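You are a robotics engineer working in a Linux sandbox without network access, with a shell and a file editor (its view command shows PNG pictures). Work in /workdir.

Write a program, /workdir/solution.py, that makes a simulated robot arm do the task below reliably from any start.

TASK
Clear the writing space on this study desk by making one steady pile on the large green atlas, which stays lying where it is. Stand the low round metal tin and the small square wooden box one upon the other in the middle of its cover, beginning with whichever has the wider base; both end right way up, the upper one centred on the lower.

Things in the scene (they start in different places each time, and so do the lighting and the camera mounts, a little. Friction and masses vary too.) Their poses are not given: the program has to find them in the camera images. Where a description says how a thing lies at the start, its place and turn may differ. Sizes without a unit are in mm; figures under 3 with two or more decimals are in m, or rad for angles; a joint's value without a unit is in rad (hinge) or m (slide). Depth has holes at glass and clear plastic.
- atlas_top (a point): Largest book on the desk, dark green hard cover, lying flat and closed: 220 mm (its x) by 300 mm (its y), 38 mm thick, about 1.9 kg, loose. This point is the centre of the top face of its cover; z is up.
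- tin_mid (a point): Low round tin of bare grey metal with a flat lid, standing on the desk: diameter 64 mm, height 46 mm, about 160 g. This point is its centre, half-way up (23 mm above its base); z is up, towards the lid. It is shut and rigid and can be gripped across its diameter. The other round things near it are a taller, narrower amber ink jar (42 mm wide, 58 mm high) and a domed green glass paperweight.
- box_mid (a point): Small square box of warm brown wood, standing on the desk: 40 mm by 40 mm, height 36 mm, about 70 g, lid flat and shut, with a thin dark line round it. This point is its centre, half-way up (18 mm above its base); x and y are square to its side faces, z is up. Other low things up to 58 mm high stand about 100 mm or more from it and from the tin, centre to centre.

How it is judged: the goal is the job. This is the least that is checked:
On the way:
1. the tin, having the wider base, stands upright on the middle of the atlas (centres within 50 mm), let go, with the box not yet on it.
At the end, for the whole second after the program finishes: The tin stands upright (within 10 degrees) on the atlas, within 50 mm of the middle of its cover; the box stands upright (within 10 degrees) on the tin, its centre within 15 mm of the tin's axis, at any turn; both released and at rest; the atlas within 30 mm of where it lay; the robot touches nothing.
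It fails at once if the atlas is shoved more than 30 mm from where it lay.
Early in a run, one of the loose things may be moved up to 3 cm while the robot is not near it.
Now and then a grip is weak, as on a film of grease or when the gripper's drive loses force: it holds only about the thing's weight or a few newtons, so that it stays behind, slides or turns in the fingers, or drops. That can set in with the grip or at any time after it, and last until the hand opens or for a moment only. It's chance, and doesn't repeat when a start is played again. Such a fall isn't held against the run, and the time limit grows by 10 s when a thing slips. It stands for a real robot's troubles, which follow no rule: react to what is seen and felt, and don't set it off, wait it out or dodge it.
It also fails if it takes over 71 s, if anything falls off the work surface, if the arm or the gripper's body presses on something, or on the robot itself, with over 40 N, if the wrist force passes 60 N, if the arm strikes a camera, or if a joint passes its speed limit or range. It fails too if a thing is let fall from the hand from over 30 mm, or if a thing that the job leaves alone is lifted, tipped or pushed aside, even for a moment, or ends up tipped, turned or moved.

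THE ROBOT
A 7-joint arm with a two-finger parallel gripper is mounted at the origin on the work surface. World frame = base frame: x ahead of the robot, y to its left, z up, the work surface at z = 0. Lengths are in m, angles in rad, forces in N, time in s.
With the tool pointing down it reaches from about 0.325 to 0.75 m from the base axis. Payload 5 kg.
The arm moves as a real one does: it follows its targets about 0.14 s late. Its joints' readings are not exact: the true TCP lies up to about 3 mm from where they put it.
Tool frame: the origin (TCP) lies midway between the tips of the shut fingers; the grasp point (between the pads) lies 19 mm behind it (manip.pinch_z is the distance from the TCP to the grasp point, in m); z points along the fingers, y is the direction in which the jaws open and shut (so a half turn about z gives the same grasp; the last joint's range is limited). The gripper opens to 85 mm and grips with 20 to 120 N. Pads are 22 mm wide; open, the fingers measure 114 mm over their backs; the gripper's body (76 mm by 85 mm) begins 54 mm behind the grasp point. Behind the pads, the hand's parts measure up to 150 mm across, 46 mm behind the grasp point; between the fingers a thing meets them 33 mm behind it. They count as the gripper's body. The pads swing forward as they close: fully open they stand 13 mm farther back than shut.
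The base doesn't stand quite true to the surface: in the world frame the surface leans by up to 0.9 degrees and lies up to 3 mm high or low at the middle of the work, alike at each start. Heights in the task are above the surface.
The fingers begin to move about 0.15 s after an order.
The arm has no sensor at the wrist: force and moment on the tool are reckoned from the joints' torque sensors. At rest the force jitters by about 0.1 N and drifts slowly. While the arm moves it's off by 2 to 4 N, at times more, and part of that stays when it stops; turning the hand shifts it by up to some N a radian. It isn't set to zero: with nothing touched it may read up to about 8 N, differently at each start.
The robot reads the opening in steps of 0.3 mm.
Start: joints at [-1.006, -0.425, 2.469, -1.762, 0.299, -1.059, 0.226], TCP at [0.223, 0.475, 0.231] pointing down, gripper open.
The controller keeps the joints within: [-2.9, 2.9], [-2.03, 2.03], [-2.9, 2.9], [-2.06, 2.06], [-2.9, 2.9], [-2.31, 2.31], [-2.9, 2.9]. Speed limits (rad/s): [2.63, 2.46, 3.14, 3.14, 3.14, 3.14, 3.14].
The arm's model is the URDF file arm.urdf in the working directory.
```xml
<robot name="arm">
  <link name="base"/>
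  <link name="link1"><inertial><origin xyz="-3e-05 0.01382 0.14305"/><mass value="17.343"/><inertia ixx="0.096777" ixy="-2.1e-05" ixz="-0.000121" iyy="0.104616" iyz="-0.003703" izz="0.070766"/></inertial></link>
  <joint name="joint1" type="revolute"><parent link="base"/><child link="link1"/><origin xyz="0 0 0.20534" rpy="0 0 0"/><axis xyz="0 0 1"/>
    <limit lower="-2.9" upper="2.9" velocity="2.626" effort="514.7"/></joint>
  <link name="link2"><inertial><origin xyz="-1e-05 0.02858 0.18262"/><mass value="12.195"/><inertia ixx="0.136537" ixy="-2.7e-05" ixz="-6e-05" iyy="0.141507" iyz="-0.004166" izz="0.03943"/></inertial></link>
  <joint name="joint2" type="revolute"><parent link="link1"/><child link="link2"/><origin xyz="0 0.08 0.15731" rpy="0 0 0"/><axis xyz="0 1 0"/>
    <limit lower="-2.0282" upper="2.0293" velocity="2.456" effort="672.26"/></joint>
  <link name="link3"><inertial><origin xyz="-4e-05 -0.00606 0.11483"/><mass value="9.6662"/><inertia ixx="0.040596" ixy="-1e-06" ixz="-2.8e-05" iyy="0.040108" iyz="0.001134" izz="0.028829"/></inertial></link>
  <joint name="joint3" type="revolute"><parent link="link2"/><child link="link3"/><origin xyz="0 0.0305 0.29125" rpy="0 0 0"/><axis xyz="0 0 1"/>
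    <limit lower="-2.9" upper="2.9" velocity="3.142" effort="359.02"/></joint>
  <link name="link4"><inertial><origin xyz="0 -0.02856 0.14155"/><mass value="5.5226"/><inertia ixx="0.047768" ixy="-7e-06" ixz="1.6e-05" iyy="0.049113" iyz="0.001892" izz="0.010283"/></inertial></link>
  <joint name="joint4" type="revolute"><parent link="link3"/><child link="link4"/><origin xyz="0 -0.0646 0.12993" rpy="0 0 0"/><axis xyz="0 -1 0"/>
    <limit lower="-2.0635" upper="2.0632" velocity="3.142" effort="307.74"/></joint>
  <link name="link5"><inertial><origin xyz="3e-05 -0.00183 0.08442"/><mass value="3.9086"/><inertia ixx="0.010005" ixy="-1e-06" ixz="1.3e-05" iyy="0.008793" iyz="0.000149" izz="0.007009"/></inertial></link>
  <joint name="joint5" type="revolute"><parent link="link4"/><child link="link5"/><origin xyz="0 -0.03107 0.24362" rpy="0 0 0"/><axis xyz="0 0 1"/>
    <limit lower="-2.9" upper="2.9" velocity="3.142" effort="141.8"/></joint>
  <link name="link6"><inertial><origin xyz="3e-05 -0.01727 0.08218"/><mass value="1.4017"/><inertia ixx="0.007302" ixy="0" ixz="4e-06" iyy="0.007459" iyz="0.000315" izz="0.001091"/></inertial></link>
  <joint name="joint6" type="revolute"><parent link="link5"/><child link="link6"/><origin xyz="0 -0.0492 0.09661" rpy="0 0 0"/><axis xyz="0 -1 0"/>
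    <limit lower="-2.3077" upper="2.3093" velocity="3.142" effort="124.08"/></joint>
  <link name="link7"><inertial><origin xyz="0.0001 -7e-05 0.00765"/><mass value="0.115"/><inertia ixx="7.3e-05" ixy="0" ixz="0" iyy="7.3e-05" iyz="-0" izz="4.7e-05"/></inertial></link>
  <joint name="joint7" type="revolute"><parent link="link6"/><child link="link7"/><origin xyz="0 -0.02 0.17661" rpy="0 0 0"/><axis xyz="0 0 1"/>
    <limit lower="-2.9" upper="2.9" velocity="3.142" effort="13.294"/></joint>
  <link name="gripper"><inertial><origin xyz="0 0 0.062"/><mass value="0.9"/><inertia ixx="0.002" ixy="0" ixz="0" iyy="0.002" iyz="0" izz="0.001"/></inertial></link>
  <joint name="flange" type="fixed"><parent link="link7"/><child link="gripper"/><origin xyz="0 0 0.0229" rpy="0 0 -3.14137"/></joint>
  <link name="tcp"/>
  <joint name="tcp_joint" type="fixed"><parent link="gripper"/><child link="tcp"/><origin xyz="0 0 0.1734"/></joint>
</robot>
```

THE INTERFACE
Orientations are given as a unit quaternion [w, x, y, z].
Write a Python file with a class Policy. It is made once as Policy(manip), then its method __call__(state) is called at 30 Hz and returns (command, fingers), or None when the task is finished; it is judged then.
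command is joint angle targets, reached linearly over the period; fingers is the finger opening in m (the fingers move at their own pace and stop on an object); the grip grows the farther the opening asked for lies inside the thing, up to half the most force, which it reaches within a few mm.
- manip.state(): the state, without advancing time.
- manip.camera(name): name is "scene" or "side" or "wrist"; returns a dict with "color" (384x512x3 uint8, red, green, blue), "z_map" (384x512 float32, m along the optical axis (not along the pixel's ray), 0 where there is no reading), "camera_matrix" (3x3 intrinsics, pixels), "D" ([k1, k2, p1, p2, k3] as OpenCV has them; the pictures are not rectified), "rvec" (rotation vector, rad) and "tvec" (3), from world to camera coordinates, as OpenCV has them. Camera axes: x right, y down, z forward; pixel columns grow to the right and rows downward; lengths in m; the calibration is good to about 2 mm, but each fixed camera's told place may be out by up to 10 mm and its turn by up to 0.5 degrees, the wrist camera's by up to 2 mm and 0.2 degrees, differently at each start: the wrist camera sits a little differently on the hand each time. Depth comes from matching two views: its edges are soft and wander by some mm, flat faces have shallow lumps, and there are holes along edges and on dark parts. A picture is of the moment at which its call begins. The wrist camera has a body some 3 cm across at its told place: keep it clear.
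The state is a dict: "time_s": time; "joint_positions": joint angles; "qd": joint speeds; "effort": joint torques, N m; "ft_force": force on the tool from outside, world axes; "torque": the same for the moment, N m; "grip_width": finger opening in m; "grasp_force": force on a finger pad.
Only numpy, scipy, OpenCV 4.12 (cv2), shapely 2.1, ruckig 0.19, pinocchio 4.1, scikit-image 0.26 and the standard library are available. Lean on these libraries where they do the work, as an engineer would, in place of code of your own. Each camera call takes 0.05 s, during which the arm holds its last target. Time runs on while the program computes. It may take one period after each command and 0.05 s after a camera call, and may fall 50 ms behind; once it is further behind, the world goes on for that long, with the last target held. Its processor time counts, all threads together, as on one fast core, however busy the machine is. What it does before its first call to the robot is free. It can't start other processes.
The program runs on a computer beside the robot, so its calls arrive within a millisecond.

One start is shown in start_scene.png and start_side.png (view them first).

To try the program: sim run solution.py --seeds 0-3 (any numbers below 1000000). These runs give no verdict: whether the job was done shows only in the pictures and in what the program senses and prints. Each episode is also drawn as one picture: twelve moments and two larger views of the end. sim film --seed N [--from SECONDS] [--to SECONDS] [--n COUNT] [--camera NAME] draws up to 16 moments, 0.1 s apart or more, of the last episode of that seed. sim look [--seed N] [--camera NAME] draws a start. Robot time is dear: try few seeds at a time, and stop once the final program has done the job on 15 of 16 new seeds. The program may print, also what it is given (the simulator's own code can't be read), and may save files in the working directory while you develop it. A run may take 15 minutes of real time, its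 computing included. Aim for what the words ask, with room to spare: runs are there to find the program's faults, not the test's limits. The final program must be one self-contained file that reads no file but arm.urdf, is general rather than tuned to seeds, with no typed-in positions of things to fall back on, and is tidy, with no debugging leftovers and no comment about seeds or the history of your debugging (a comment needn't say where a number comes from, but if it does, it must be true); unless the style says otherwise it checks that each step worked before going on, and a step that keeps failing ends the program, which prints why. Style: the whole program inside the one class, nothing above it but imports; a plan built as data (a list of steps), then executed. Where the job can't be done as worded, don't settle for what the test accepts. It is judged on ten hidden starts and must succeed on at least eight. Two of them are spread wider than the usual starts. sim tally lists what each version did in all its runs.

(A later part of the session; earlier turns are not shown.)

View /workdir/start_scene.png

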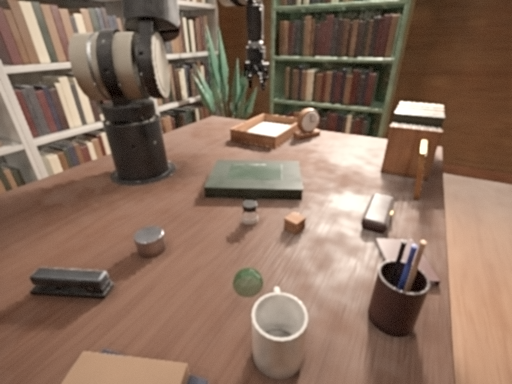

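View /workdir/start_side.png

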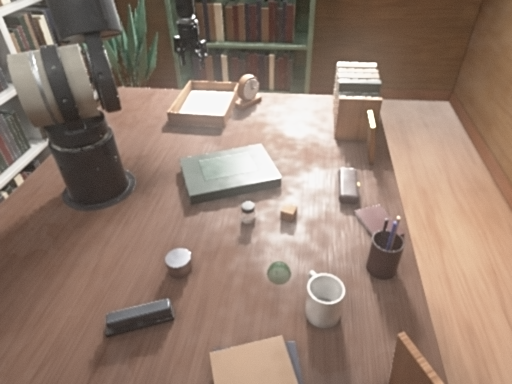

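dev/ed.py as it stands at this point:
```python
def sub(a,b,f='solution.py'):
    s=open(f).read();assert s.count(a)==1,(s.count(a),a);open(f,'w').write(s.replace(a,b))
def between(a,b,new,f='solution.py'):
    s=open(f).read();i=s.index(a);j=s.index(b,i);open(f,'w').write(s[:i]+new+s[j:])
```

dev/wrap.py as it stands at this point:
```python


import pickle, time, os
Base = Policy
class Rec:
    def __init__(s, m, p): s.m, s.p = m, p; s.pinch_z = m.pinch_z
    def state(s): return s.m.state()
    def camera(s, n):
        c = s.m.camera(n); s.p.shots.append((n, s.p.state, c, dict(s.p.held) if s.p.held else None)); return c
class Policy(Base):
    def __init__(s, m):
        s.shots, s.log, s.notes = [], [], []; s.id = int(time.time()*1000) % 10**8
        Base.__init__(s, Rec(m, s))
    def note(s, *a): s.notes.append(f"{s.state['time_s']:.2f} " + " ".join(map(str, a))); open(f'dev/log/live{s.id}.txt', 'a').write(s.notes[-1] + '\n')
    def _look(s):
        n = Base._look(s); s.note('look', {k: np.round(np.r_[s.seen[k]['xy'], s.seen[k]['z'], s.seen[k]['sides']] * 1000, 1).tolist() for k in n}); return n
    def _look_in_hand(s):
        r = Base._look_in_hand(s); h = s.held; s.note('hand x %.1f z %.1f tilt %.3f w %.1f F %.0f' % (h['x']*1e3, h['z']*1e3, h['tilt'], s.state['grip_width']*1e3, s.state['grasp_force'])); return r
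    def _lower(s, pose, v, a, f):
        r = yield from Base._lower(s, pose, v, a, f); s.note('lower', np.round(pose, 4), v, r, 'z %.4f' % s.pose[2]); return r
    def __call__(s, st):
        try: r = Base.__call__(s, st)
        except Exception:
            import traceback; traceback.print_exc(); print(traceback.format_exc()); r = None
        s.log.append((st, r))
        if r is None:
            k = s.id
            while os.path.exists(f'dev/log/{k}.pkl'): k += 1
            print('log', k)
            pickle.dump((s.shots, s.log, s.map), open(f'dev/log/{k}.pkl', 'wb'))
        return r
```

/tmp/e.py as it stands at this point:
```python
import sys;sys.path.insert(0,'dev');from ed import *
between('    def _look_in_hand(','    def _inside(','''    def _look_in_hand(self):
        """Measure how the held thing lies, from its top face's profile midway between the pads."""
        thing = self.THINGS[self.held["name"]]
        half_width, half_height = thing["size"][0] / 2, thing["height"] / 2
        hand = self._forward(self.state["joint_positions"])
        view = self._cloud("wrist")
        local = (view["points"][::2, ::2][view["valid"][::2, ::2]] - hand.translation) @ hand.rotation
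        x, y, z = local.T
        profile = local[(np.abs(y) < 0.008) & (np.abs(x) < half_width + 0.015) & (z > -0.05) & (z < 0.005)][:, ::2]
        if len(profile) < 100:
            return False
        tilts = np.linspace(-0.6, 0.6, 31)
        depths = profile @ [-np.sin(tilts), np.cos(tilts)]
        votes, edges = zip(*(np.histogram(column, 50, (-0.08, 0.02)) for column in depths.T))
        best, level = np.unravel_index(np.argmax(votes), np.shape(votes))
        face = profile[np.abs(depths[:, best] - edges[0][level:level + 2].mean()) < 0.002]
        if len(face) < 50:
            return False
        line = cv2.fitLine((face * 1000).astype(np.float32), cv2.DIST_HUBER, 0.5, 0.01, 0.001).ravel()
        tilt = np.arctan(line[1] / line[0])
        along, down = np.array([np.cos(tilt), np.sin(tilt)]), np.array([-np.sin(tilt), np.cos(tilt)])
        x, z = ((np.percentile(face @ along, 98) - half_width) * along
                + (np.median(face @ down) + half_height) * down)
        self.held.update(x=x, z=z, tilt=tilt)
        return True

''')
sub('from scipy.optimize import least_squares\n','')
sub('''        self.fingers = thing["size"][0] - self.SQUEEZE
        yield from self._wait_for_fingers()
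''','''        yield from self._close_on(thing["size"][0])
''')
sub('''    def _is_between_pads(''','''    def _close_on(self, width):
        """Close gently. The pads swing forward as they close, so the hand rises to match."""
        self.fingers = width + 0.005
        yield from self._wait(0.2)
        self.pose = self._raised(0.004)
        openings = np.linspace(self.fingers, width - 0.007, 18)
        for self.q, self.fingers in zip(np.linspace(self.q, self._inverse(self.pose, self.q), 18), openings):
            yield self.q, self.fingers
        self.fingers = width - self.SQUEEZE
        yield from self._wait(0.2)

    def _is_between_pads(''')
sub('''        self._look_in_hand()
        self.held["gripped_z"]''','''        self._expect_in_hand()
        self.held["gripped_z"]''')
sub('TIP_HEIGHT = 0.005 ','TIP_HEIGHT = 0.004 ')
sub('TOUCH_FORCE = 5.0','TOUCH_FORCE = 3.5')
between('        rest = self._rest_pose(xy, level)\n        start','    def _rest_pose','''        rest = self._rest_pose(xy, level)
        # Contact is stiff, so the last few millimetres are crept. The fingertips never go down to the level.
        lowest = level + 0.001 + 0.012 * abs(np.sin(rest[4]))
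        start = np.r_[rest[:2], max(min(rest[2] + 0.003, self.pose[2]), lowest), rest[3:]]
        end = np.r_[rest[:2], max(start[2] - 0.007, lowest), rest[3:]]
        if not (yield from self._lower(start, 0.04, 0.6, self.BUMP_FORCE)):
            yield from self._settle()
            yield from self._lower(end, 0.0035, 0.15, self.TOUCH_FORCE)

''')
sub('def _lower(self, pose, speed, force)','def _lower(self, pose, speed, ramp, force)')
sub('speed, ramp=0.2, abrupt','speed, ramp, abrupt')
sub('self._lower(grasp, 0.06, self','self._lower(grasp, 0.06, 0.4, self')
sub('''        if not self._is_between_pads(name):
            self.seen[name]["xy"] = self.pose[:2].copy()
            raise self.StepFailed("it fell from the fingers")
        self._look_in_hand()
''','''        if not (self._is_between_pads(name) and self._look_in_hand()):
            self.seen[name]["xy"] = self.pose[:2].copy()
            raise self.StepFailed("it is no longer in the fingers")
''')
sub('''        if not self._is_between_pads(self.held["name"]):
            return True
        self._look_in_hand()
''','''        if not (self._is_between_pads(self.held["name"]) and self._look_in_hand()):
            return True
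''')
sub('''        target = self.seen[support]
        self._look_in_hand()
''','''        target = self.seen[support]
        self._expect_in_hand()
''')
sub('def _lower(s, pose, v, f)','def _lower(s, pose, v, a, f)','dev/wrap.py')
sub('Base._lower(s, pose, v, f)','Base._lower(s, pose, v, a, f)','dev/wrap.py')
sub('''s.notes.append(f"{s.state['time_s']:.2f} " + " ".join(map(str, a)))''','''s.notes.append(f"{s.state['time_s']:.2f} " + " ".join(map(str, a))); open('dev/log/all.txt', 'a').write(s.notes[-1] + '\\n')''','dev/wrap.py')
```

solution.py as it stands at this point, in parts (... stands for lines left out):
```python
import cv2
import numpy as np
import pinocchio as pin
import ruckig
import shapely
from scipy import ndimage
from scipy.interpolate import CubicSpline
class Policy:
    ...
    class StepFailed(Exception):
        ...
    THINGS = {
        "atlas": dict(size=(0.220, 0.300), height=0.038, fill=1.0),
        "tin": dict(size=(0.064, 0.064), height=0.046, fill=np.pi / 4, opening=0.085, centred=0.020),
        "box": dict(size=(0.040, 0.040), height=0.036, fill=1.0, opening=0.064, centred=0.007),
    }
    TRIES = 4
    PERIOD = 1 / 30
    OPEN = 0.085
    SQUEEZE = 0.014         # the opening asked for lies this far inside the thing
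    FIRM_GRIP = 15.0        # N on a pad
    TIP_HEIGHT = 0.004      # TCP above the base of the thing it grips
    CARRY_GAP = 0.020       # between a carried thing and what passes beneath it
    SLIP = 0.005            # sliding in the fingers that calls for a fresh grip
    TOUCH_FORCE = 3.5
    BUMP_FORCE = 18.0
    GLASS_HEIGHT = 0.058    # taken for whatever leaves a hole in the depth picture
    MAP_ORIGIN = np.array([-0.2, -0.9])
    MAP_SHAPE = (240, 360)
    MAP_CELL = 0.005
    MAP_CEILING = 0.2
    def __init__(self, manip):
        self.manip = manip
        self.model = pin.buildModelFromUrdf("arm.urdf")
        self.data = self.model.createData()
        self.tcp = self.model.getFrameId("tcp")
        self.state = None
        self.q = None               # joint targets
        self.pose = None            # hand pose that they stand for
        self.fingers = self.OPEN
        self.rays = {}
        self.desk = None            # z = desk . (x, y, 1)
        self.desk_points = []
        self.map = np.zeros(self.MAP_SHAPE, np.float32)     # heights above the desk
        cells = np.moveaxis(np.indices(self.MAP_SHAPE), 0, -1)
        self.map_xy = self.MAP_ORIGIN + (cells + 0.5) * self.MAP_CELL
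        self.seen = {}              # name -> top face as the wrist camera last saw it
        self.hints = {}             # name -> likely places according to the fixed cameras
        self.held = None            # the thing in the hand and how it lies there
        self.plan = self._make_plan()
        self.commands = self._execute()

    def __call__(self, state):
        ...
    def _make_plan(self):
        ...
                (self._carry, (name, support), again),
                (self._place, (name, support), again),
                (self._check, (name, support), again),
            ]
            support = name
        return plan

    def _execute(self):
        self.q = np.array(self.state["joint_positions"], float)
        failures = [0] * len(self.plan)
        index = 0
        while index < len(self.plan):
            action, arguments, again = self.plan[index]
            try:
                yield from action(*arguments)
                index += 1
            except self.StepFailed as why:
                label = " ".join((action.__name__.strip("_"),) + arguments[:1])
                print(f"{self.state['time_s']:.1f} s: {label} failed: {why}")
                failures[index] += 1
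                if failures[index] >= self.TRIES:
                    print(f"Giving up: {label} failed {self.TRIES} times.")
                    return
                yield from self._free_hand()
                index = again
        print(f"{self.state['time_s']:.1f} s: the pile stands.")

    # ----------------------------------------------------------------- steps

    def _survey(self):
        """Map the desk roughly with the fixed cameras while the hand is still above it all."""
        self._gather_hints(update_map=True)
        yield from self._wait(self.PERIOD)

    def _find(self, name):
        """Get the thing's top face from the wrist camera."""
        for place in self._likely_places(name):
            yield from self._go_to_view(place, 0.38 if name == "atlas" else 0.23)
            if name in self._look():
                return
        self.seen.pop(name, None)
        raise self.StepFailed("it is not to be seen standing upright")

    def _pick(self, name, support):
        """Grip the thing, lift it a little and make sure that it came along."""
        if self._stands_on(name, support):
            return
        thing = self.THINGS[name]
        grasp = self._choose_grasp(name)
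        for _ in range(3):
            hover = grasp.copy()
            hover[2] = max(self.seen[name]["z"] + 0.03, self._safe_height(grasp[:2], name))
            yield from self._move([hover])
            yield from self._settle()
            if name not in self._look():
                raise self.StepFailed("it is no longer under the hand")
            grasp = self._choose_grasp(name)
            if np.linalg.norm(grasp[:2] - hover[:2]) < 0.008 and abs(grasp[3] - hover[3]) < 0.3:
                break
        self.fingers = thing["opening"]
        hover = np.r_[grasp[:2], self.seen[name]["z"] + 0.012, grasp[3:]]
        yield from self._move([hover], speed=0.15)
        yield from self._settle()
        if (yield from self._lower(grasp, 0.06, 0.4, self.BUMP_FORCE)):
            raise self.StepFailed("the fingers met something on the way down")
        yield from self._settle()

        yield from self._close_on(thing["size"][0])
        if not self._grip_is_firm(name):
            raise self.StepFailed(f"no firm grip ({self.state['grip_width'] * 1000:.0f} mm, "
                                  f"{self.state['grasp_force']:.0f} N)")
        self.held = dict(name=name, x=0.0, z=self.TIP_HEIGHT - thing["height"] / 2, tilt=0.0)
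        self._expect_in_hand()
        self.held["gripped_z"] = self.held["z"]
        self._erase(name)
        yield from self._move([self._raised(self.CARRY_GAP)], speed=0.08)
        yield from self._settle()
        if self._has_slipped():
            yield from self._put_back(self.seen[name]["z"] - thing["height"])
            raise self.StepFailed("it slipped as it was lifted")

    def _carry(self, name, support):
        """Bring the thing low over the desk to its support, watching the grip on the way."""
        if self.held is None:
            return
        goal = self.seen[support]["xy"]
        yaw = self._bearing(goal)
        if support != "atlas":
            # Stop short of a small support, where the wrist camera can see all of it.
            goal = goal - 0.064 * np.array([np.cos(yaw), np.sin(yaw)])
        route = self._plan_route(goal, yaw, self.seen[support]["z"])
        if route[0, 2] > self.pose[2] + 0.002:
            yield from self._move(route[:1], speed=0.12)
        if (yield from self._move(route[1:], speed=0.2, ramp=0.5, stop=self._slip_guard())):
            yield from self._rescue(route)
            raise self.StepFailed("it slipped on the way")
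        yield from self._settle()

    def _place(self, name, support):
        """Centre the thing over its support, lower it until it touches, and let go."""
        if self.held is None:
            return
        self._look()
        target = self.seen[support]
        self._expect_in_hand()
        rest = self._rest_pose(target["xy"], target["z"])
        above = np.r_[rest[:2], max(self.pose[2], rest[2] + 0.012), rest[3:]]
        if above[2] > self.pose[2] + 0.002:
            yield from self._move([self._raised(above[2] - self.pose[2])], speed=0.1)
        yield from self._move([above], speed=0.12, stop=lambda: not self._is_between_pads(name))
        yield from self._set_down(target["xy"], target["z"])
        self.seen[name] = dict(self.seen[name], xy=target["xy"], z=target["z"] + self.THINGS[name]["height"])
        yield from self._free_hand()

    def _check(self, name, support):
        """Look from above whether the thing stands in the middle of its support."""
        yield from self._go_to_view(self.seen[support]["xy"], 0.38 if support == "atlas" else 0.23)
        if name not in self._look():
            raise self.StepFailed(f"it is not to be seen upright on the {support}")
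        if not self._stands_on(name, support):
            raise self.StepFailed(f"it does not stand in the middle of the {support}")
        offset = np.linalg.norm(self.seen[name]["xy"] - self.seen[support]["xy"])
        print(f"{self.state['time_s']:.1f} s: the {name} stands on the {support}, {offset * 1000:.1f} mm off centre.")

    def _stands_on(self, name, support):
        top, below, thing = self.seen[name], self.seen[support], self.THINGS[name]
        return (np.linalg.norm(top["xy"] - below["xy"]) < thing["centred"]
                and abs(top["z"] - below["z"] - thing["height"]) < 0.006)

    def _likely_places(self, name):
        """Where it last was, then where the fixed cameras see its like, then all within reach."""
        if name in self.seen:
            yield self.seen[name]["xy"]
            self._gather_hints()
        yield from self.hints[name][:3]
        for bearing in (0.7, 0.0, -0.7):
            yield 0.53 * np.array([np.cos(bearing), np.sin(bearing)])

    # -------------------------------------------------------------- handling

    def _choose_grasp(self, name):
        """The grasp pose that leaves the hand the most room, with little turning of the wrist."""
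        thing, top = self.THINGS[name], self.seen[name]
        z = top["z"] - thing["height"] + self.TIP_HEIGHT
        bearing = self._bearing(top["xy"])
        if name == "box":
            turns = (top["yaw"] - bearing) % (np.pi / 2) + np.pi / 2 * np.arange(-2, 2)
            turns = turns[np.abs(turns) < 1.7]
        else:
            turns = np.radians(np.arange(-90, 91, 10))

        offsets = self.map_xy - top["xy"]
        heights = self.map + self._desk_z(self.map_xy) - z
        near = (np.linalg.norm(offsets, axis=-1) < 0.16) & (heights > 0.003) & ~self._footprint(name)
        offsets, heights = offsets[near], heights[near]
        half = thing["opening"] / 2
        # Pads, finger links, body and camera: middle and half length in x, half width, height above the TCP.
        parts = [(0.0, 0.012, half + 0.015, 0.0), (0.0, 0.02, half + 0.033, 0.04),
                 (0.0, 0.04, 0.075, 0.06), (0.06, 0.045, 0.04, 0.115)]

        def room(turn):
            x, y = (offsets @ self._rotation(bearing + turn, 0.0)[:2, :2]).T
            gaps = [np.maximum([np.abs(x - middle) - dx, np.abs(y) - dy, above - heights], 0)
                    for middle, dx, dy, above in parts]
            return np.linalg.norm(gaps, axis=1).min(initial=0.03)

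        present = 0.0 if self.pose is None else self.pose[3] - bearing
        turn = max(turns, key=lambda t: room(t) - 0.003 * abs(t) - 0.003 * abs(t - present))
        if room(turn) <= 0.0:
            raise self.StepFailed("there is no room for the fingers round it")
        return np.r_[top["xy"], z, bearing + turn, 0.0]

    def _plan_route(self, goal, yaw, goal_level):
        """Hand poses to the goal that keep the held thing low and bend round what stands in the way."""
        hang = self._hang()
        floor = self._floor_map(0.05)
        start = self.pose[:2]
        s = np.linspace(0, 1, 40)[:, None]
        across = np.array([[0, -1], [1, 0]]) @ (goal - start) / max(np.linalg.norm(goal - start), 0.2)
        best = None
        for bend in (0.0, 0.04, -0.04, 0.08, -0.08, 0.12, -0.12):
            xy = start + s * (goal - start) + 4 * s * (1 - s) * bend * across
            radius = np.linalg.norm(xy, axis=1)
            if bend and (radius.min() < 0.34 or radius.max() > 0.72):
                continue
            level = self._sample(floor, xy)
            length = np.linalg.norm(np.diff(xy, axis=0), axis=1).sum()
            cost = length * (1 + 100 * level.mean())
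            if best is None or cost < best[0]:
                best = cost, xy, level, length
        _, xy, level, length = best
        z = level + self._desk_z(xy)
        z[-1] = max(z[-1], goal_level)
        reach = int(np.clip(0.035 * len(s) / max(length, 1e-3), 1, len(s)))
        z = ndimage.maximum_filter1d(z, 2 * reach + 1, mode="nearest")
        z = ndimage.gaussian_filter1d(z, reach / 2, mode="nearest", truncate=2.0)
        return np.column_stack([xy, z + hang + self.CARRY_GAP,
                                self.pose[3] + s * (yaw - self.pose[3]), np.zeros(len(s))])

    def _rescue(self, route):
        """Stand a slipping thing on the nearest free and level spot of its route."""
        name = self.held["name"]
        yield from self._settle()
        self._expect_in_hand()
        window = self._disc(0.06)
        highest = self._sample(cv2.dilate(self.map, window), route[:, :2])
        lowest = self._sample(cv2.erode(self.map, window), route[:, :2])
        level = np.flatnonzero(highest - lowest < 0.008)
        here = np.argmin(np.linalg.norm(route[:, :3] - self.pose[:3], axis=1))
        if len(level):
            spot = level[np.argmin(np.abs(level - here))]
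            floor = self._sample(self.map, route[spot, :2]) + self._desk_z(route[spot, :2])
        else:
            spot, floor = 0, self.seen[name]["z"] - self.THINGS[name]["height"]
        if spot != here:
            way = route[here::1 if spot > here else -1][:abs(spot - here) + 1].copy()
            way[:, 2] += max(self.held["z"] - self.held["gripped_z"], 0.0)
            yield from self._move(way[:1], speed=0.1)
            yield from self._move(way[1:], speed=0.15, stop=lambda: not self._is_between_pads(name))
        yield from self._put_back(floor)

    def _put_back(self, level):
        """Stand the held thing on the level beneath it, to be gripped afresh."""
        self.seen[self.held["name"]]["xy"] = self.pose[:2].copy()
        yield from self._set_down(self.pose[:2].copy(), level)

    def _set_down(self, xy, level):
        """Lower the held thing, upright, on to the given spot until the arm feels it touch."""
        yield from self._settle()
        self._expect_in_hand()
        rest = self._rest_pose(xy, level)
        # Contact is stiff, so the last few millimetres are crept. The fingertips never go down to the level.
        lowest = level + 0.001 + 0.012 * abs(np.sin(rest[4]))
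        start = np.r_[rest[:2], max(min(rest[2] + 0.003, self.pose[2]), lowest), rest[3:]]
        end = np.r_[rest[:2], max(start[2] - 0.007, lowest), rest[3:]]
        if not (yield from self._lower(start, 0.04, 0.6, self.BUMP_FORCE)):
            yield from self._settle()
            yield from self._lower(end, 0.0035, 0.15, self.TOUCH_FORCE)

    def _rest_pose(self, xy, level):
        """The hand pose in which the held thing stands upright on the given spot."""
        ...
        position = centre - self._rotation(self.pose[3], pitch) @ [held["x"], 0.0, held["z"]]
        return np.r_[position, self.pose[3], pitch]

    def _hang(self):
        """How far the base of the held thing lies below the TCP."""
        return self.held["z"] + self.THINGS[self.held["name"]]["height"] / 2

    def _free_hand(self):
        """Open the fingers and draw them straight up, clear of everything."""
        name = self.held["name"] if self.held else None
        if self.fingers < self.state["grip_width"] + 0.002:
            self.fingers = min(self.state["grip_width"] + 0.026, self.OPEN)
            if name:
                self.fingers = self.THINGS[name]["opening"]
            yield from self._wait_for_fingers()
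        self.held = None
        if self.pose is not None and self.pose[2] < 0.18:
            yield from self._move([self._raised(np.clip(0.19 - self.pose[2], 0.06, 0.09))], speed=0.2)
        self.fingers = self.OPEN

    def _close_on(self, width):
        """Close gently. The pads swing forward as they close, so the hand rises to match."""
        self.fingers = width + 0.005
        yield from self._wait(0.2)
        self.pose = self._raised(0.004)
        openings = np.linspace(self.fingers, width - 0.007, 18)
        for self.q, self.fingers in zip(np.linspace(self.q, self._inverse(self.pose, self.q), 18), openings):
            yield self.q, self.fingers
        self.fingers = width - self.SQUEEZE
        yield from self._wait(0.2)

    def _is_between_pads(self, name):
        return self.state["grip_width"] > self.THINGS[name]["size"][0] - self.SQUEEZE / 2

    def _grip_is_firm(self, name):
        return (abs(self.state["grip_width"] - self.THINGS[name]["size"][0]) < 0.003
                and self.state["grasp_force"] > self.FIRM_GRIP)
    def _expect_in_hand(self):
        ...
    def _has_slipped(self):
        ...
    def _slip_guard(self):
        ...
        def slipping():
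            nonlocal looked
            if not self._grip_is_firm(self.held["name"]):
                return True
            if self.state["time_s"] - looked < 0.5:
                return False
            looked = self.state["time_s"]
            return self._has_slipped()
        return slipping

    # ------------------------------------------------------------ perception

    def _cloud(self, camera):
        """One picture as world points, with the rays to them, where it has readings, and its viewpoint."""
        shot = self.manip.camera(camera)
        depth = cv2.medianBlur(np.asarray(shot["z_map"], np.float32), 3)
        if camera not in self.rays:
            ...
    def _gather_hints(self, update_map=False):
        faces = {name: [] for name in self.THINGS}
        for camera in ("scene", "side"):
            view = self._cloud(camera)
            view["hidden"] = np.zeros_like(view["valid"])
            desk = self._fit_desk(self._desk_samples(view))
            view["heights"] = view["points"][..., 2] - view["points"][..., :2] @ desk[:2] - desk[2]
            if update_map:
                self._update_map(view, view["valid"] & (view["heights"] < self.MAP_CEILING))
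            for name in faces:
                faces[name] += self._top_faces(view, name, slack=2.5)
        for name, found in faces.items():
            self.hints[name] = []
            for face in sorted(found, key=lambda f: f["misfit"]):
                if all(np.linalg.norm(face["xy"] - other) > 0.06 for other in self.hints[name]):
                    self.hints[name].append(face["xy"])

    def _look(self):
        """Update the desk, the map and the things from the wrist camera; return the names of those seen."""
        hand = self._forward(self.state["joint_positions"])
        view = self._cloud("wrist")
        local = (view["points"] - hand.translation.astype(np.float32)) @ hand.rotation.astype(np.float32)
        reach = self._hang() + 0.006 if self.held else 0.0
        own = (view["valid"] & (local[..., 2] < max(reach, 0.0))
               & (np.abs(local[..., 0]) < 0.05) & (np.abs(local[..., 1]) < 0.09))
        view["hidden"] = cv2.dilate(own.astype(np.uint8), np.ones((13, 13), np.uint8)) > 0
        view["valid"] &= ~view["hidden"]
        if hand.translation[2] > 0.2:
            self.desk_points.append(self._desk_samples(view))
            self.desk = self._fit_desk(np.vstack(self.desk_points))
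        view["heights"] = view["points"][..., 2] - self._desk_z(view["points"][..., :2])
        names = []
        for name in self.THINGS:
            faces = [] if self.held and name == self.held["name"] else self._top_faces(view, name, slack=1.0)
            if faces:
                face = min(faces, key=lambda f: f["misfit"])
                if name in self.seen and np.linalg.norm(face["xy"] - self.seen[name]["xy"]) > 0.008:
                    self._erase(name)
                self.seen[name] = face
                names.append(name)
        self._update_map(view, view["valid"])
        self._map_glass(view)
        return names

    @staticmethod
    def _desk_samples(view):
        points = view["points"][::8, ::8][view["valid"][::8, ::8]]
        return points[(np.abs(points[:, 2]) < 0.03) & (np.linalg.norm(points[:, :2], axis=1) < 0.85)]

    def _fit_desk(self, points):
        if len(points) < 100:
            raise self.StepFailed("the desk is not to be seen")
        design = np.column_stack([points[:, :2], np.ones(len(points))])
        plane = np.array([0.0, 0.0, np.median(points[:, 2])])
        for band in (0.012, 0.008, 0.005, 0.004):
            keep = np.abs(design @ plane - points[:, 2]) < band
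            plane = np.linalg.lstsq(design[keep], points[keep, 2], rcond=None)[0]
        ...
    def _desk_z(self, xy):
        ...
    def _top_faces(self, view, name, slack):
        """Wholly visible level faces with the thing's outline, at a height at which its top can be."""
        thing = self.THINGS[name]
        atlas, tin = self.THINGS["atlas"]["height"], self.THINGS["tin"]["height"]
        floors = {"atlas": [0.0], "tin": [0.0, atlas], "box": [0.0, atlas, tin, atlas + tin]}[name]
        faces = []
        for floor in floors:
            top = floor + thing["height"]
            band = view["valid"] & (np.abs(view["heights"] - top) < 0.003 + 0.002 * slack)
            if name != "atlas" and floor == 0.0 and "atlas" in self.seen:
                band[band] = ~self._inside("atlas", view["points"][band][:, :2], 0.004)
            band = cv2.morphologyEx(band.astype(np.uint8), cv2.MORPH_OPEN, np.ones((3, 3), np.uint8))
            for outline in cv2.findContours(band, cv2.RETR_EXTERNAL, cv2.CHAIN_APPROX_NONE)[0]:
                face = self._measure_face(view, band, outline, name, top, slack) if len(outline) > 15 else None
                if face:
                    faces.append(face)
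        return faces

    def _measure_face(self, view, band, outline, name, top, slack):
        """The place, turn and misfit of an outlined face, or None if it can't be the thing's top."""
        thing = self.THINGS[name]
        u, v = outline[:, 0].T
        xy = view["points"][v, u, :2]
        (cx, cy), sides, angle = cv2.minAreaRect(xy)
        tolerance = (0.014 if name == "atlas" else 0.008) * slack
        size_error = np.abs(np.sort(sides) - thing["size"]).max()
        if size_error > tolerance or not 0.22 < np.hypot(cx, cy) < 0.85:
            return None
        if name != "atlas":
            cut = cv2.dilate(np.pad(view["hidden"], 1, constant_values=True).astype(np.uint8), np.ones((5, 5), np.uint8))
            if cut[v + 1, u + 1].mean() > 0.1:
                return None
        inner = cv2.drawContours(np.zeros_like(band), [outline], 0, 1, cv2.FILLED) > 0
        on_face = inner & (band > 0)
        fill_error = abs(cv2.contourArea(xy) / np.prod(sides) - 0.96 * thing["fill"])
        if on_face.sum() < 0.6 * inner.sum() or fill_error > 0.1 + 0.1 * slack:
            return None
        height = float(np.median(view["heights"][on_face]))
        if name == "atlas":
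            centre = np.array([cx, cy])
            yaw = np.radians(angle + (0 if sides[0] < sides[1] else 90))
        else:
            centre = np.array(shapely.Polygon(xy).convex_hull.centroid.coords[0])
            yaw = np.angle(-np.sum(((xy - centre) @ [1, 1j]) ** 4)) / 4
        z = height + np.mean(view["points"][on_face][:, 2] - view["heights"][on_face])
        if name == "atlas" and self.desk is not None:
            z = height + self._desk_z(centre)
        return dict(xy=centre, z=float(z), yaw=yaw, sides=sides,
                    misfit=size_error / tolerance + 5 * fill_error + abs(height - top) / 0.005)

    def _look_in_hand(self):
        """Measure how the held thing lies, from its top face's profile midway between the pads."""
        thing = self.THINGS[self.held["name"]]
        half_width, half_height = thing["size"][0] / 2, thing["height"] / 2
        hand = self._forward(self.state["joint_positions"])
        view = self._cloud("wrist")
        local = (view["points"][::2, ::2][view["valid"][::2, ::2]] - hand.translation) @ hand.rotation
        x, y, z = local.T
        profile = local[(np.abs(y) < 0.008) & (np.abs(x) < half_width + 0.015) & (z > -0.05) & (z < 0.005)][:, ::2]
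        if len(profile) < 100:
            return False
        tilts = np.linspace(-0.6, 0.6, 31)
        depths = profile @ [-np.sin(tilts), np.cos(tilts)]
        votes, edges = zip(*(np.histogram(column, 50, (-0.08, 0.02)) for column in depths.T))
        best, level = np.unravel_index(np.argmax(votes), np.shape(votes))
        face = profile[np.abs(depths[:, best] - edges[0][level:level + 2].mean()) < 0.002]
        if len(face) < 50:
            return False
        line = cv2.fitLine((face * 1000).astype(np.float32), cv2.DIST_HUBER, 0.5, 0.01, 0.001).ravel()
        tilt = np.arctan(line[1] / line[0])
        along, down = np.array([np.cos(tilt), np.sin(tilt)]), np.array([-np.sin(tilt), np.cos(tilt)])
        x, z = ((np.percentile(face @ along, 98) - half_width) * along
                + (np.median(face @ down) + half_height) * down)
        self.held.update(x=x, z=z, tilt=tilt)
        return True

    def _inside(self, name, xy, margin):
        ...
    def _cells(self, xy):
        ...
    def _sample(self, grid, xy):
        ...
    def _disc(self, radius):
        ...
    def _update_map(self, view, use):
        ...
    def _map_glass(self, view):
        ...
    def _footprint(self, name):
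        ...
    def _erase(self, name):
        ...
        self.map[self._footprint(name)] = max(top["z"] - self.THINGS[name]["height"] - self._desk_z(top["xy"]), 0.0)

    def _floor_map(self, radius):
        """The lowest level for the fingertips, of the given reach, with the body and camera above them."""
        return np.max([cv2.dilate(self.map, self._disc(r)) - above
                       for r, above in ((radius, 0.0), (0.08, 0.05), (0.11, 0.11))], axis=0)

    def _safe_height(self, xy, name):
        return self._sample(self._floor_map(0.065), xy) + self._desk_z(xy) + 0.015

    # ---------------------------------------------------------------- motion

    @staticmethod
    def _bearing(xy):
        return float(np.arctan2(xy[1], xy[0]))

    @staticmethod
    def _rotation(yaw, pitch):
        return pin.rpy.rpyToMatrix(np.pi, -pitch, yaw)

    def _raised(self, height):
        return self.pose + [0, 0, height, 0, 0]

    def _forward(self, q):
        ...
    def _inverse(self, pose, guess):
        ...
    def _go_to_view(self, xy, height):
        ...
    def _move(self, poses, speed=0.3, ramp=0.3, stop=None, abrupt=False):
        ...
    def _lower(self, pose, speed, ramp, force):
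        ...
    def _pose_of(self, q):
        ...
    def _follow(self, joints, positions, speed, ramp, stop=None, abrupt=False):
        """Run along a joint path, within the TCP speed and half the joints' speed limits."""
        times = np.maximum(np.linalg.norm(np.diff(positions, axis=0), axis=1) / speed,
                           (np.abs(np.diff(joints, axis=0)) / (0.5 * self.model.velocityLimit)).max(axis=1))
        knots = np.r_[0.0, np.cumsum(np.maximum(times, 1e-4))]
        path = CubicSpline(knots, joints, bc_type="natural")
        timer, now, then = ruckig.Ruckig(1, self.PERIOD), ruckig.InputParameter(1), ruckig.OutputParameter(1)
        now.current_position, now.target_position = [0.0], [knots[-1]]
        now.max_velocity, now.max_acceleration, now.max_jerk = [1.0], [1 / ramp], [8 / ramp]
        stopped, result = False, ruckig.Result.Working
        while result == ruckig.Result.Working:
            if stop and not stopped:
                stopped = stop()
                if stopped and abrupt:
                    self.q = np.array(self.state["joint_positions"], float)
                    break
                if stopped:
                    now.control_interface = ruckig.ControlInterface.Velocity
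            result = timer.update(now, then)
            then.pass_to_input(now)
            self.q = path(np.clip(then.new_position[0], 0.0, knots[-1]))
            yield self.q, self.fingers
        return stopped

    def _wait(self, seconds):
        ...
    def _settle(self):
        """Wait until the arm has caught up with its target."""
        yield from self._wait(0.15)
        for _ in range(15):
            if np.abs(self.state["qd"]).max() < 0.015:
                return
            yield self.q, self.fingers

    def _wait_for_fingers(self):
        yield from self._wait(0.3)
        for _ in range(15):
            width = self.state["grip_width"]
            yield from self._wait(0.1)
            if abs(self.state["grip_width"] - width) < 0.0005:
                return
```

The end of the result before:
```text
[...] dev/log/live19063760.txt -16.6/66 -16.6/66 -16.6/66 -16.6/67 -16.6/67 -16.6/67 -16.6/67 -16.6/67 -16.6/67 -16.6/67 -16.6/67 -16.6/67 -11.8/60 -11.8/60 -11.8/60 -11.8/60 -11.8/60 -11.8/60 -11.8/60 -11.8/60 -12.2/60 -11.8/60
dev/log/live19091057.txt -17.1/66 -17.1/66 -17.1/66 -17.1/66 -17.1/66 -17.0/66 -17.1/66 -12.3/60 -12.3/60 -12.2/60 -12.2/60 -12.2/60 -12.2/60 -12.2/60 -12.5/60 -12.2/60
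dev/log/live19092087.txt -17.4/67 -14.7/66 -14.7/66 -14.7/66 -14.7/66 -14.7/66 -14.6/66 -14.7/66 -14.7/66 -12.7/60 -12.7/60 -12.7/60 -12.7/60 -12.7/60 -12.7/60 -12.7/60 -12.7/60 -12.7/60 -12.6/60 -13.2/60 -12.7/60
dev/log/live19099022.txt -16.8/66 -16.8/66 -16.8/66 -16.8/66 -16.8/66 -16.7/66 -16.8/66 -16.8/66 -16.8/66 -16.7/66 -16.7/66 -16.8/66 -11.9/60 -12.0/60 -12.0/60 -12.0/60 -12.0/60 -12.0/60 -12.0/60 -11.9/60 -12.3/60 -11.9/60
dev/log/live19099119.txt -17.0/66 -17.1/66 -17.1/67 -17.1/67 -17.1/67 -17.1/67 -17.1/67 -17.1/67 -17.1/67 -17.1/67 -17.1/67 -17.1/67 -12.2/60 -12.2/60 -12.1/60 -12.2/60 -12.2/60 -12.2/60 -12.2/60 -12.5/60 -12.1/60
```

```bash
cd /workdir; cat > /tmp/e.py <<'E'
import sys;sys.path.insert(0,'dev');from ed import *
between('    def _execute(','    # ----------------------------------------------------------------- steps','''    def _execute(self):
        self.q = np.array(self.state["joint_positions"], float)
        failures = [0] * len(self.plan)
        index, recovering = 0, False
        while index < len(self.plan):
            action, arguments, again = self.plan[index]
            try:
                if recovering:
                    yield from self._free_hand()
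                yield from action(*arguments)
                index, recovering = index + 1, False
            except self.StepFailed as why:
                label = " ".join((action.__name__.strip("_"),) + arguments[:1])
                print(f"{self.state['time_s']:.1f} s: {label} failed: {why}.")
                failures[index] += 1
                if failures[index] >= self.TRIES:
                    print(f"Giving up: {label} failed {self.TRIES} times.")
                    return
                index, recovering = again, True
        print(f"{self.state['time_s']:.1f} s: the pile stands.")

''')
between('    def _find(','    def _place(','''    def _find(self, name):
        """Get the thing's top face from the wrist camera."""
        if name in self.seen and np.linalg.norm(self.seen[name]["xy"] - self.pose[:2]) < 0.03:
            yield from self._settle()
            if name in self._look():
                return
        for place in self._likely_places(name):
            yield from self._go_to_view(place, self._view_height(name))
            if name in self._look():
                return
        raise self.StepFailed("it is not to be seen standing upright")

    def _pick(self, name, support):
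        """Grip the thing, lift it a little and make sure that it came along."""
        if self._stands_on(name, support):
            return
        thing = self.THINGS[name]
        grasp = yield from self._approach(name)
        for _ in range(3):
            if (yield from self._lower(grasp, 0.06, 0.4, self.BUMP_FORCE)):
                raise self.StepFailed("the fingers met something on the way down")
            yield from self._settle()
            yield from self._close_on(thing["size"][0])
            if abs(self.state["grip_width"] - thing["size"][0]) > 0.004:
                raise self.StepFailed(f"the fingers stopped at {self.state['grip_width'] * 1000:.0f} mm")
            if self.state["grasp_force"] > self.FIRM_GRIP:
                break
            print(f"{self.state['time_s']:.1f} s: the grip on the {name} is weak ({self.state['grasp_force']:.0f} N).")
            yield from self._open_to(thing["opening"])
        else:
            raise self.StepFailed("the grip stays weak")

        self.held = dict(name=name, x=0.0, z=self.pose[2] - self.seen[name]["z"] + thing["height"] / 2, tilt=0.0)
        self._expect_in_hand()
        self.held["gripped_z"] = self.held["z"]
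        self._erase(name)
        yield from self._move([self._raised(self.CARRY_GAP)], speed=0.08)
        yield from self._settle()
        if self._has_slipped():
            yield from self._set_down(self.pose[:2], self.seen[name]["z"] - thing["height"])
            raise self.StepFailed("it slipped as it was lifted")

    def _carry(self, name, support):
        """Bring the thing low over the desk to its support, watching the grip on the way."""
        if self.held is None:
            return
        goal = self.seen[support]["xy"]
        if support != "atlas":
            # Stop short of a small support, where the wrist camera can see all of it.
            goal = goal * (1 - 0.064 / np.linalg.norm(goal))
        route = self._plan_route(goal, self.seen[support]["z"])
        if route[0, 2] > self.pose[2] + 0.002:
            yield from self._move(route[:1], speed=0.12)
        if (yield from self._move(route[1:], speed=0.18, ramp=0.5, stop=self._slip_guard())):
            yield from self._rescue(route)
        yield from self._settle()

''')
sub('''        self.seen[name] = dict(self.seen[name], xy=target["xy"], z=target["z"] + self.THINGS[name]["height"])
''','')
sub('stop=lambda: not self._is_between_pads(name))\n        yield from self._set_down(t','stop=self._is_lost)\n        yield from self._set_down(t')
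sub('0.38 if support == "atlas" else 0.23','self._view_height(support)')
sub('''    def _likely_places(''','''    @staticmethod
    def _view_height(name):
        return 0.38 if name == "atlas" else 0.23

    def _likely_places(''')
sub('''    def _choose_grasp(''','''    def _approach(self, name):
        """Bring the open fingers just over the thing, looking again from close by; return the grasp pose."""
        grasp = self._choose_grasp(name)
        for _ in range(3):
            hover = np.r_[grasp[:2], max(self.seen[name]["z"] + 0.03, self._safe_height(grasp[:2])), grasp[3:]]
            yield from self._move([hover])
            yield from self._settle()
            if name not in self._look():
                raise self.StepFailed("it is no longer under the hand")
            grasp = self._choose_grasp(name)
            if np.linalg.norm(grasp[:2] - hover[:2]) < 0.008 and abs(grasp[3] - hover[3]) < 0.3:
                break
        if name in self.slipped and self.seen[name]["excess"] > 0.0025:
            raise self.StepFailed("it stands too tall, so it has tipped over, and this program can't right it")
        self.fingers = self.THINGS[name]["opening"]
        yield from self._move([np.r_[grasp[:2], self.seen[name]["z"] + 0.012, grasp[3:]]], speed=0.15)
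        yield from self._settle()
        return grasp

    def _choose_grasp(''')
sub('''        self.plan = self''','''        self.slipped = set()        # things that have left the hand unasked
        self.plan = self''')
sub('def _safe_height(self, xy, name)','def _safe_height(self, xy)')
sub("present = 0.0 if self.pose is None else self.pose[3] - bearing","present = self.pose[3] - bearing")
between('    def _plan_route(','    def _set_down(','''    def _plan_route(self, goal, goal_level):
        """Hand poses to the goal that keep the held thing low and bend round what stands in the way."""
        floor = self._floor_map(0.05)
        s = np.linspace(0, 1, 40)
        bearing = np.interp(s, (0, 1), (self._bearing(self.pose), self._bearing(goal)))
        radius = np.interp(s, (0, 1), (np.linalg.norm(self.pose[:2]), np.linalg.norm(goal)))
        ways = []
        for bend in (0.0, 0.04, -0.04, 0.08, -0.08, 0.12, -0.12):
            bent = radius + 4 * s * (1 - s) * bend
            if bend == 0.0 or (bent.min() > 0.33 and bent.max() < 0.72):
                xy = np.column_stack([bent * np.cos(bearing), bent * np.sin(bearing)])
                ways.append((xy, self._sample(floor, xy), np.linalg.norm(np.diff(xy, axis=0), axis=1).sum()))
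        xy, level, length = min(ways, key=lambda way: way[2] * (1 + 100 * way[1].mean()))
        z = level + self._desk_z(xy)
        z[-1] = max(z[-1], goal_level)
        reach = int(np.clip(0.035 * len(s) / max(length, 1e-3), 1, len(s)))
        z = ndimage.maximum_filter1d(z, 2 * reach + 1, mode="nearest")
        z = ndimage.gaussian_filter1d(z, reach / 2, mode="nearest", truncate=2.0)
        yaw = np.interp(s, (0, 1), (self.pose[3], bearing[-1]))
        return np.column_stack([xy, z + self._hang() + self.CARRY_GAP, yaw, np.zeros(len(s))])

    def _rescue(self, route):
        """Take a slipping thing to the nearest free, level spot of its route, or on to its end if that is nearer."""
        yield from self._settle()
        self._expect_in_hand()
        half_width = self.THINGS[self.held["name"]]["size"][0] / 2
        floor = self._sample(self.map, route[:, :2]) + self._desk_z(route[:, :2])
        highest = self._sample(cv2.dilate(self.map, self._disc(half_width + 0.03)), route[:, :2])
        lowest = self._sample(cv2.erode(self.map, self._disc(half_width + 0.01)), route[:, :2])
        end = len(route) - 1
        spots = np.r_[end, np.flatnonzero(highest - lowest < 0.008)]
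        here = np.argmin(np.linalg.norm(route[:, :3] - self.pose[:3], axis=1))
        landed = self.pose[2] - self._hang() < floor[here] + 0.003
        spot = here if landed else spots[np.argmin(np.abs(spots - here))]
        if spot != here:
            way = route[here::np.sign(spot - here)][:abs(spot - here) + 1].copy()
            way[:, 2] += max(self.held["z"] - self.held["gripped_z"], 0.0)
            yield from self._move(way[:1], speed=0.1)
            yield from self._move(way[1:], speed=0.15, stop=self._is_lost)
        if landed or spot != end:
            yield from self._set_down(self.pose[:2], floor[spot])
            raise self.StepFailed("it slipped on the way")

''')
sub('''            yield from self._lower(end, 0.0035, 0.15, self.TOUCH_FORCE)
''','''            yield from self._lower(end, 0.0035, 0.15, self.TOUCH_FORCE)
        name = self.held["name"]
        self.seen[name].update(xy=np.array(xy), z=level + self.THINGS[name]["height"])
''')
between('    def _free_hand(','    def _close_on(','''    def _free_hand(self):
        """Open the fingers and draw them straight up, clear of everything."""
        if self.held:
            yield from self._open_to(self.THINGS[self.held["name"]]["opening"])
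        elif self.state["grasp_force"] > 1.0:
            yield from self._open_to(min(self.state["grip_width"] + 0.02, self.OPEN))
        self.held = None
        if self.pose is not None and self.pose[2] < 0.18:
            yield from self._move([self._raised(np.clip(0.19 - self.pose[2], 0.06, 0.09))], speed=0.2)
        self.fingers = self.OPEN

    def _open_to(self, opening):
        self.fingers = opening
        for _ in range(45):
            yield self.q, self.fingers
            if self.state["grip_width"] > opening - 0.003:
                return

''')
between('    def _is_between_pads(','    # ------------------------------------------------------------ perc','''    def _is_lost(self):
        return self.state["grip_width"] < self.THINGS[self.held["name"]]["size"][0] - self.SQUEEZE / 2

    def _expect_in_hand(self):
        name = self.held["name"]
        if self._is_lost():
            self.slipped.add(name)
            self.seen[name]["xy"] = self.pose[:2].copy()
            raise self.StepFailed("it fell from the fingers")
        self._look_in_hand()

    def _has_slipped(self):
        self._look_in_hand()
        if self._is_lost() or self.held["z"] - self.held["gripped_z"] > self.SLIP or abs(self.held["tilt"]) > 0.2:
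            self.slipped.add(self.held["name"])
            return True
        return False

    def _slip_guard(self):
        """A stop condition that feels the grip all the time and looks at it a few times a second."""
        looked = self.state["time_s"]

        def slipping():
            nonlocal looked
            if self.state["time_s"] - looked < 0.35:
                return self._is_lost()
            looked = self.state["time_s"]
            return self._has_slipped()
        return slipping

''')
sub("# things that have left the hand unasked","# things that have slipped in or from the fingers")
s=open('solution.py').read()
s=s[:s.index('\n    def _wait_for_fingers')]
s=s.replace('''            return False
        tilts''','''            return
        tilts''').replace('''            return False
        line''','''            return
        line''').replace('''tilt=tilt)
        return True
''','''tilt=tilt)
''')
open('solution.py','w').write(s)
sub('FIRM_GRIP = 15.0','FIRM_GRIP = 45.0')
sub('z=self.pose[2] - self.seen[name]["z"] + thing["height"] / 2','z=self.TIP_HEIGHT - thing["height"] / 2')
sub('''                    now.control_interface = ruckig.ControlInterface.Velocity
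''','''                    now.control_interface = ruckig.ControlInterface.Velocity
                    now.max_acceleration, now.max_jerk = [2 / ramp], [24 / ramp]
''')
sub('''            band = cv2.morphologyEx(band.astype(np.uint8), cv2.MORPH_OPEN, np.ones((3, 3), np.uint8))
            for outline in cv2.findContours(band, cv2.RETR_EXTERNAL, cv2.CHAIN_APPROX_NONE)[0]:
                face = self._measure_face(view, band, outline, name, top, slack) if len(outline) > 15 else None
''','''            bridged = cv2.morphologyEx(band.astype(np.uint8), cv2.MORPH_CLOSE, np.ones((5, 5), np.uint8))
            region = cv2.morphologyEx(bridged & (band | ~view["valid"]), cv2.MORPH_OPEN, np.ones((3, 3), np.uint8))
            for outline in cv2.findContours(region, cv2.RETR_EXTERNAL, cv2.CHAIN_APPROX_NONE)[0]:
                face = self._measure_face(view, band, outline, name, top, slack)
''')
between('        u, v = outline[:, 0].T','    def _look_in_hand','''        u, v = outline[:, 0].T
        xy = view["points"][v, u, :2][band[v, u]]
        if len(xy) < 15 or np.ptp(xy, axis=0).max() < thing["size"][0] / 2:
            return None
        if name == "atlas":
            # Trim off small things of the same height that seem to join it.
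            core = shapely.Polygon(xy).simplify(0.001, preserve_topology=False).buffer(-0.05)
            xy = shapely.get_coordinates(core.convex_hull.buffer(0.05)).astype(np.float32)
            if len(xy) == 0:
                return None
        (cx, cy), sides, angle = cv2.minAreaRect(xy)
        tolerance = (0.014 if name == "atlas" else 0.008) * slack
        size_error = np.abs(np.sort(sides) - thing["size"]).max()
        if size_error > tolerance or not 0.22 < np.hypot(cx, cy) < 0.85:
            return None
        if name != "atlas":
            unseen = np.pad(view["hidden"], 1, constant_values=True).astype(np.uint8)
            if cv2.dilate(unseen, np.ones((5, 5), np.uint8))[v + 1, u + 1].mean() > 0.1:
                return None
        inner = cv2.drawContours(np.zeros(band.shape, np.uint8), [outline], 0, 1, cv2.FILLED) > 0
        on_face = inner & band
        fill_error = abs(cv2.contourArea(xy) / np.prod(sides) - 0.96 * thing["fill"])
        if on_face.sum() < 0.5 * inner.sum() or fill_error > 0.1 + 0.1 * slack:
            return None
        if name == "atlas":
            centre = np.array([cx, cy])
            yaw = np.radians(angle + (0 if sides[0] < sides[1] else 90))
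        else:
            centre = np.array(shapely.Polygon(xy).convex_hull.centroid.coords[0])
            yaw = np.angle(-np.sum(((xy - centre) @ [1, 1j]) ** 4)) / 4
        excess = float(np.median(view["heights"][on_face])) - top
        return dict(xy=centre, z=view["desk"] @ np.r_[centre, 1.0] + top + excess, yaw=yaw, excess=excess,
                    misfit=size_error / tolerance + 5 * fill_error + abs(excess) / 0.005)

''')
sub('''            desk = self._fit_desk(self._desk_samples(view))
            view["heights"] = view["points"][..., 2] - view["points"][..., :2] @ desk[:2] - desk[2]
''','''            self._add_heights(view, self._fit_desk(self._desk_samples(view)))
''')
sub('''        view["heights"] = view["points"][..., 2] - self._desk_z(view["points"][..., :2])
''','''        self._add_heights(view, self.desk)
''')
sub('''    @staticmethod
    def _desk_samples''','''    @staticmethod
    def _add_heights(view, desk):
        view["desk"] = desk
        view["heights"] = view["points"][..., 2] - view["points"][..., :2] @ desk[:2] - desk[2]

    @staticmethod
    def _desk_samples''')
sub('"""The place, turn and misfit of an outlined face, or None if it can\'t be the thing\'s top."""','"""Place, turn, height in excess of `top` and misfit of an outlined face; None if it isn\'t the thing\'s."""')
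sub("s.seen[k]['sides']","s.seen[k]['excess']",'dev/wrap.py')
E
python3 /tmp/e.py; cat > dev/off3.py <<'E'
import sys,pickle,glob,time;sys.path.insert(0,'.')
import numpy as np;np.set_printoptions(precision=1,suppress=True)
from solution import Policy
class M:
    def camera(s,n): return s.d[n]
for f in sorted(glob.glob('dev/log/*.pkl')):
    sh,log,_=pickle.load(open(f,'rb'));m=M();p=Policy(m);m.d={n:c for n,_,c,_ in sh[:2]};p._gather_hints(True)
    print(f,{k:[(x*1e3).round() for x in v] for k,v in p.hints.items()})
    for n,st,c,h in sh[2:]:
        if h:continue
        m.d={n:c};p.state=st;t=time.process_time();r=p._look();t=time.process_time()-t
        print('   %.1f %.3f'%(st['time_s'],t),*[(k,np.r_[p.seen[k]['xy'],p.seen[k]['excess']]*1e3) for k in r])
E
python3 dev/off3.py | sed 's/array//g'
cat > dev/reach.py <<'E'
import sys;sys.path.insert(0,'.')
import numpy as np
from solution import Policy
from dev.kin import q0
def run(g):
    return [x[0] for x in g]
for r in (.31,.325,.4,.5,.6,.68,.72,.75):
  bad=[];vmax=0;zmin=1
  for b in (-1.3,-.6,0,.6,1.0):
    for turn in (-1.7,0,1.7):
        p=Policy(None);p.q=q0.copy();p.state=dict(qd=np.zeros(7));xy=r*np.array([np.cos(b),np.sin(b)])
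        try:
            s='v';Q=run(p._go_to_view(xy,.38));zmin=min(zmin,min(p._forward(q).translation[2] for q in Q));Q+=run(p._go_to_view(xy,.23))
            for s,z in (('hover',.09),('down',0),('up',.11)):Q+=run(p._move([np.r_[xy,z,b+turn,0]]))
            s='hi';Q+=run(p._move([np.r_[xy,.185,b,0]]))
        except p.StepFailed as e:bad.append(s)
        vmax=max(vmax,(abs(np.diff(Q,axis=0))*30/p.model.velocityLimit).max())
  print(r,set(bad),len(bad),round(vmax,2),round(zmin,3))
E
python3 dev/reach.py
```

```text
dev/log/19063658.pkl {'atlas': [([635., 273.])], 'tin': [([ 600., -365.]), ([736., 250.])], 'box': [([577.,  21.])]}
   2.6 0.041 ('atlas', ([637.1, 278.1,  -0.1])) ('box', ([586. ,  23.2,  -0.7]))
   4.7 0.020 ('tin', ([ 624.4, -379.3,   -0.3]))
   6.2 0.020 ('tin', ([ 624.1, -379.2,   -2.3]))
   22.5 0.028 ('atlas', ([637.9, 277.7,  -0.3])) ('tin', ([638.7, 277. ,  -0.7])) ('box', ([584.2,  21.5,  -0.8]))
   23.9 0.023 ('box', ([586.8,  20.7,  -1.8]))
   25.3 0.017 ('box', ([585.6,  21.7,  -2.7]))
   31.1 0.024 ('box', ([586.9,  18.7,  -1.7]))
   32.5 0.017 ('box', ([585.9,  21. ,  -2.4]))
   46.6 0.034 ('atlas', ([638.7, 277. ,  -0.7])) ('box', ([639.9, 275.9,  -1.3]))
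dev/log/19063659.pkl {'atlas': [([544., 136.])], 'tin': [([ 422., -293.]), ([569., 265.]), ([628., 172.])], 'box': [([ 477., -192.])]}
   2.6 0.040 ('atlas', ([540.1, 134.5,   0.1])) ('tin', ([ 422.7, -295.7,   -0.1])) ('box', ([ 474.8, -193.7,   -0.2]))
   4.5 0.021 ('tin', ([ 403.9, -299.7,    0. ])) ('box', ([ 476.7, -196.7,    0.2]))
   5.9 0.017 ('tin', ([ 403.4, -299.6,   -0.2])) ('box', ([ 476.2, -196.6,   -0. ]))
   19.9 0.027 ('atlas', ([540.1, 134.2,  -0.3])) ('tin', ([540.7, 134.3,  -0.3])) ('box', ([ 475.2, -194.3,   -1.4]))
   21.5 0.020 ('box', ([ 475.3, -196.1,   -0.2]))
   22.9 0.016 ('box', ([ 475.7, -197.2,   -0.4]))
   36.5 0.031 ('atlas', ([540.6, 133.9,  -0.4])) ('box', ([540.5, 133.2,  -0.9]))
dev/log/19063750.pkl {'atlas': [([556., 170.])], 'tin': [([666., -36.])], 'box': [([ 458., -138.])]}
   2.6 0.039 ('atlas', ([566.5, 172.5,  -0. ])) ('tin', ([673.8, -37.3,  -0.6]))
   4.0 0.021 ('tin', ([665.4, -22.2,  -0.1]))
   5.4 0.018 ('tin', ([665. , -23.3,  -0.8]))
   18.5 0.026 ('atlas', ([566.5, 172.5,  -0.2])) ('tin', ([566. , 171.7,  -0.1]))
   20.1 0.021 ('box', ([ 463.1, -126.8,   -0.3]))
   21.4 0.017 ('box', ([ 462.4, -127. ,   -0.7]))
   36.1 0.029 ('atlas', ([565.7, 172.3,  -0.6])) ('box', ([567.5, 171.5,  -1.1]))
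dev/log/19063760.pkl {'atlas': [([492., 308.])], 'tin': [([ 525., -218.])], 'box': [([ 446., -185.])]}
   2.6 0.039 ('atlas', ([485.6, 302.1,  -0.1]))
   4.7 0.019 ('tin', ([ 532.8, -220.8,   -0.3])) ('box', ([ 447.6, -167.2,   -0.6]))
   6.0 0.016 ('tin', ([ 532.1, -220.2,   -1. ]))
   21.5 0.027 ('atlas', ([485.2, 301.9,  -0.1])) ('tin', ([486. , 301.3,  -0.3]))
   23.4 0.018 ('box', ([ 447. , -166.8,   -0.4]))
   24.7 0.016 ('box', ([ 446.9, -167.5,   -1.2]))
   40.2 0.031 ('atlas', ([484.1, 302.2,  -0.5])) ('box', ([487.8, 300. ,  -1.1]))
dev/log/19091057.pkl {'atlas': [([659., 115.])], 'tin': [([582., -78.])], 'box': [([ 466., -263.])]}
   2.6 0.042 ('atlas', ([660.5, 107.9,   0.2]))
   4.0 0.025 ('tin', ([572.9, -84.8,   0. ])) ('box', ([ 465.6, -271.5,   -0.4]))
   5.3 0.021 ('tin', ([572.5, -85.9,   0.6]))
   17.9 0.031 ('atlas', ([661.4, 108.1,   0.1])) ('tin', ([662.5, 108.2,   0. ])) ('box', ([ 467. , -268.4,   -0.5]))
   19.6 0.018 ('box', ([ 466.4, -271. ,    0. ]))
   20.9 0.017 ('box', ([ 465.2, -271. ,    0.6]))
   34.9 0.035 ('atlas', ([660.4, 108.9,  -0. ])) ('box', ([663.2, 106.9,  -0.1]))
dev/log/19092087.pkl {'atlas': [([510., 270.])], 'tin': [([458., -94.])], 'box': [([ 403., -343.])]}
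   2.6 0.041 ('atlas', ([523. , 268. ,   0.3]))
   4.2 0.021 ('tin', ([470.1, -94.8,   0.6])) ('box', ([ 435.3, -339.3,   -0.2]))
   5.6 0.017 ('tin', ([468.8, -94.7,   1.4]))
   18.3 0.029 ('atlas', ([522.2, 267.4,   0.1])) ('tin', ([523.7, 267. ,   0.2]))
   20.5 0.019 ('box', ([ 434. , -337.4,    0.1]))
   21.9 0.017 ('box', ([ 433.8, -336.9,    1.1]))
   36.5 0.036 ('atlas', ([522. , 267.3,   0.7])) ('box', ([524.8, 266.8,   0.9]))
dev/log/19099022.pkl {'atlas': [([605., 320.])], 'tin': [([ 512., -234.])], 'box': [([547., -74.])]}
   2.6 0.040 ('atlas', ([613.1, 316.1,   0. ])) ('box', ([559.1, -75.7,  -0.4]))
   4.5 0.019 ('tin', ([ 510. , -216.3,   -0.3])) ('box', ([560.8, -78.9,  -0.4]))
   6.0 0.017 ('tin', ([ 508.2, -215.6,   -0.3]))
   22.0 0.029 ('atlas', ([613.4, 315.6,   0.1])) ('tin', ([613.7, 315.9,  -0.1])) ('box', ([558.3, -75.7,  -0.7]))
   23.6 0.019 ('box', ([559.7, -77.2,  -0.5]))
   25.1 0.017 ('box', ([560.4, -76.5,  -0.7]))
   40.7 0.032 ('atlas', ([613.2, 316.3,  -0.4])) ('box', ([614.5, 314.8,  -0.6]))
dev/log/19099119.pkl {'atlas': [([529., 261.])], 'tin': [([ 424., -374.]), ([397., 190.]), ([516., 200.])], 'box': [([ 432., -106.]), ([ 398., -367.])]}
   2.6 0.040 ('atlas', ([523. , 266.3,   0.1]))
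   4.8 0.019 ('tin', ([ 438.9, -367.8,    0.1]))
   6.2 0.018 ('tin', ([ 438.4, -366.7,    0.3]))
   20.7 0.032 ('atlas', ([523. , 266.9,   0. ])) ('tin', ([522.5, 267.3,  -0.1]))
   22.4 0.020 ('box', ([432.6, -94.2,  -0.2]))
   23.8 0.017 ('box', ([431.6, -93.9,  -0. ]))
   37.5 0.036 ('atlas', ([522.4, 267. ,   0.2])) ('box', ([523.7, 266.8,   0. ]))
0.31 set() 0 0.5 0.231
0.325 set() 0 0.5 0.231
0.4 set() 0 0.5 0.231
0.5 set() 0 0.5 0.231
0.6 set() 0 0.5 0.231
0.68 set() 0 0.5 0.231
0.72 set() 0 0.5 0.231
0.75 {'hi'} 15 0.51 0.231
```

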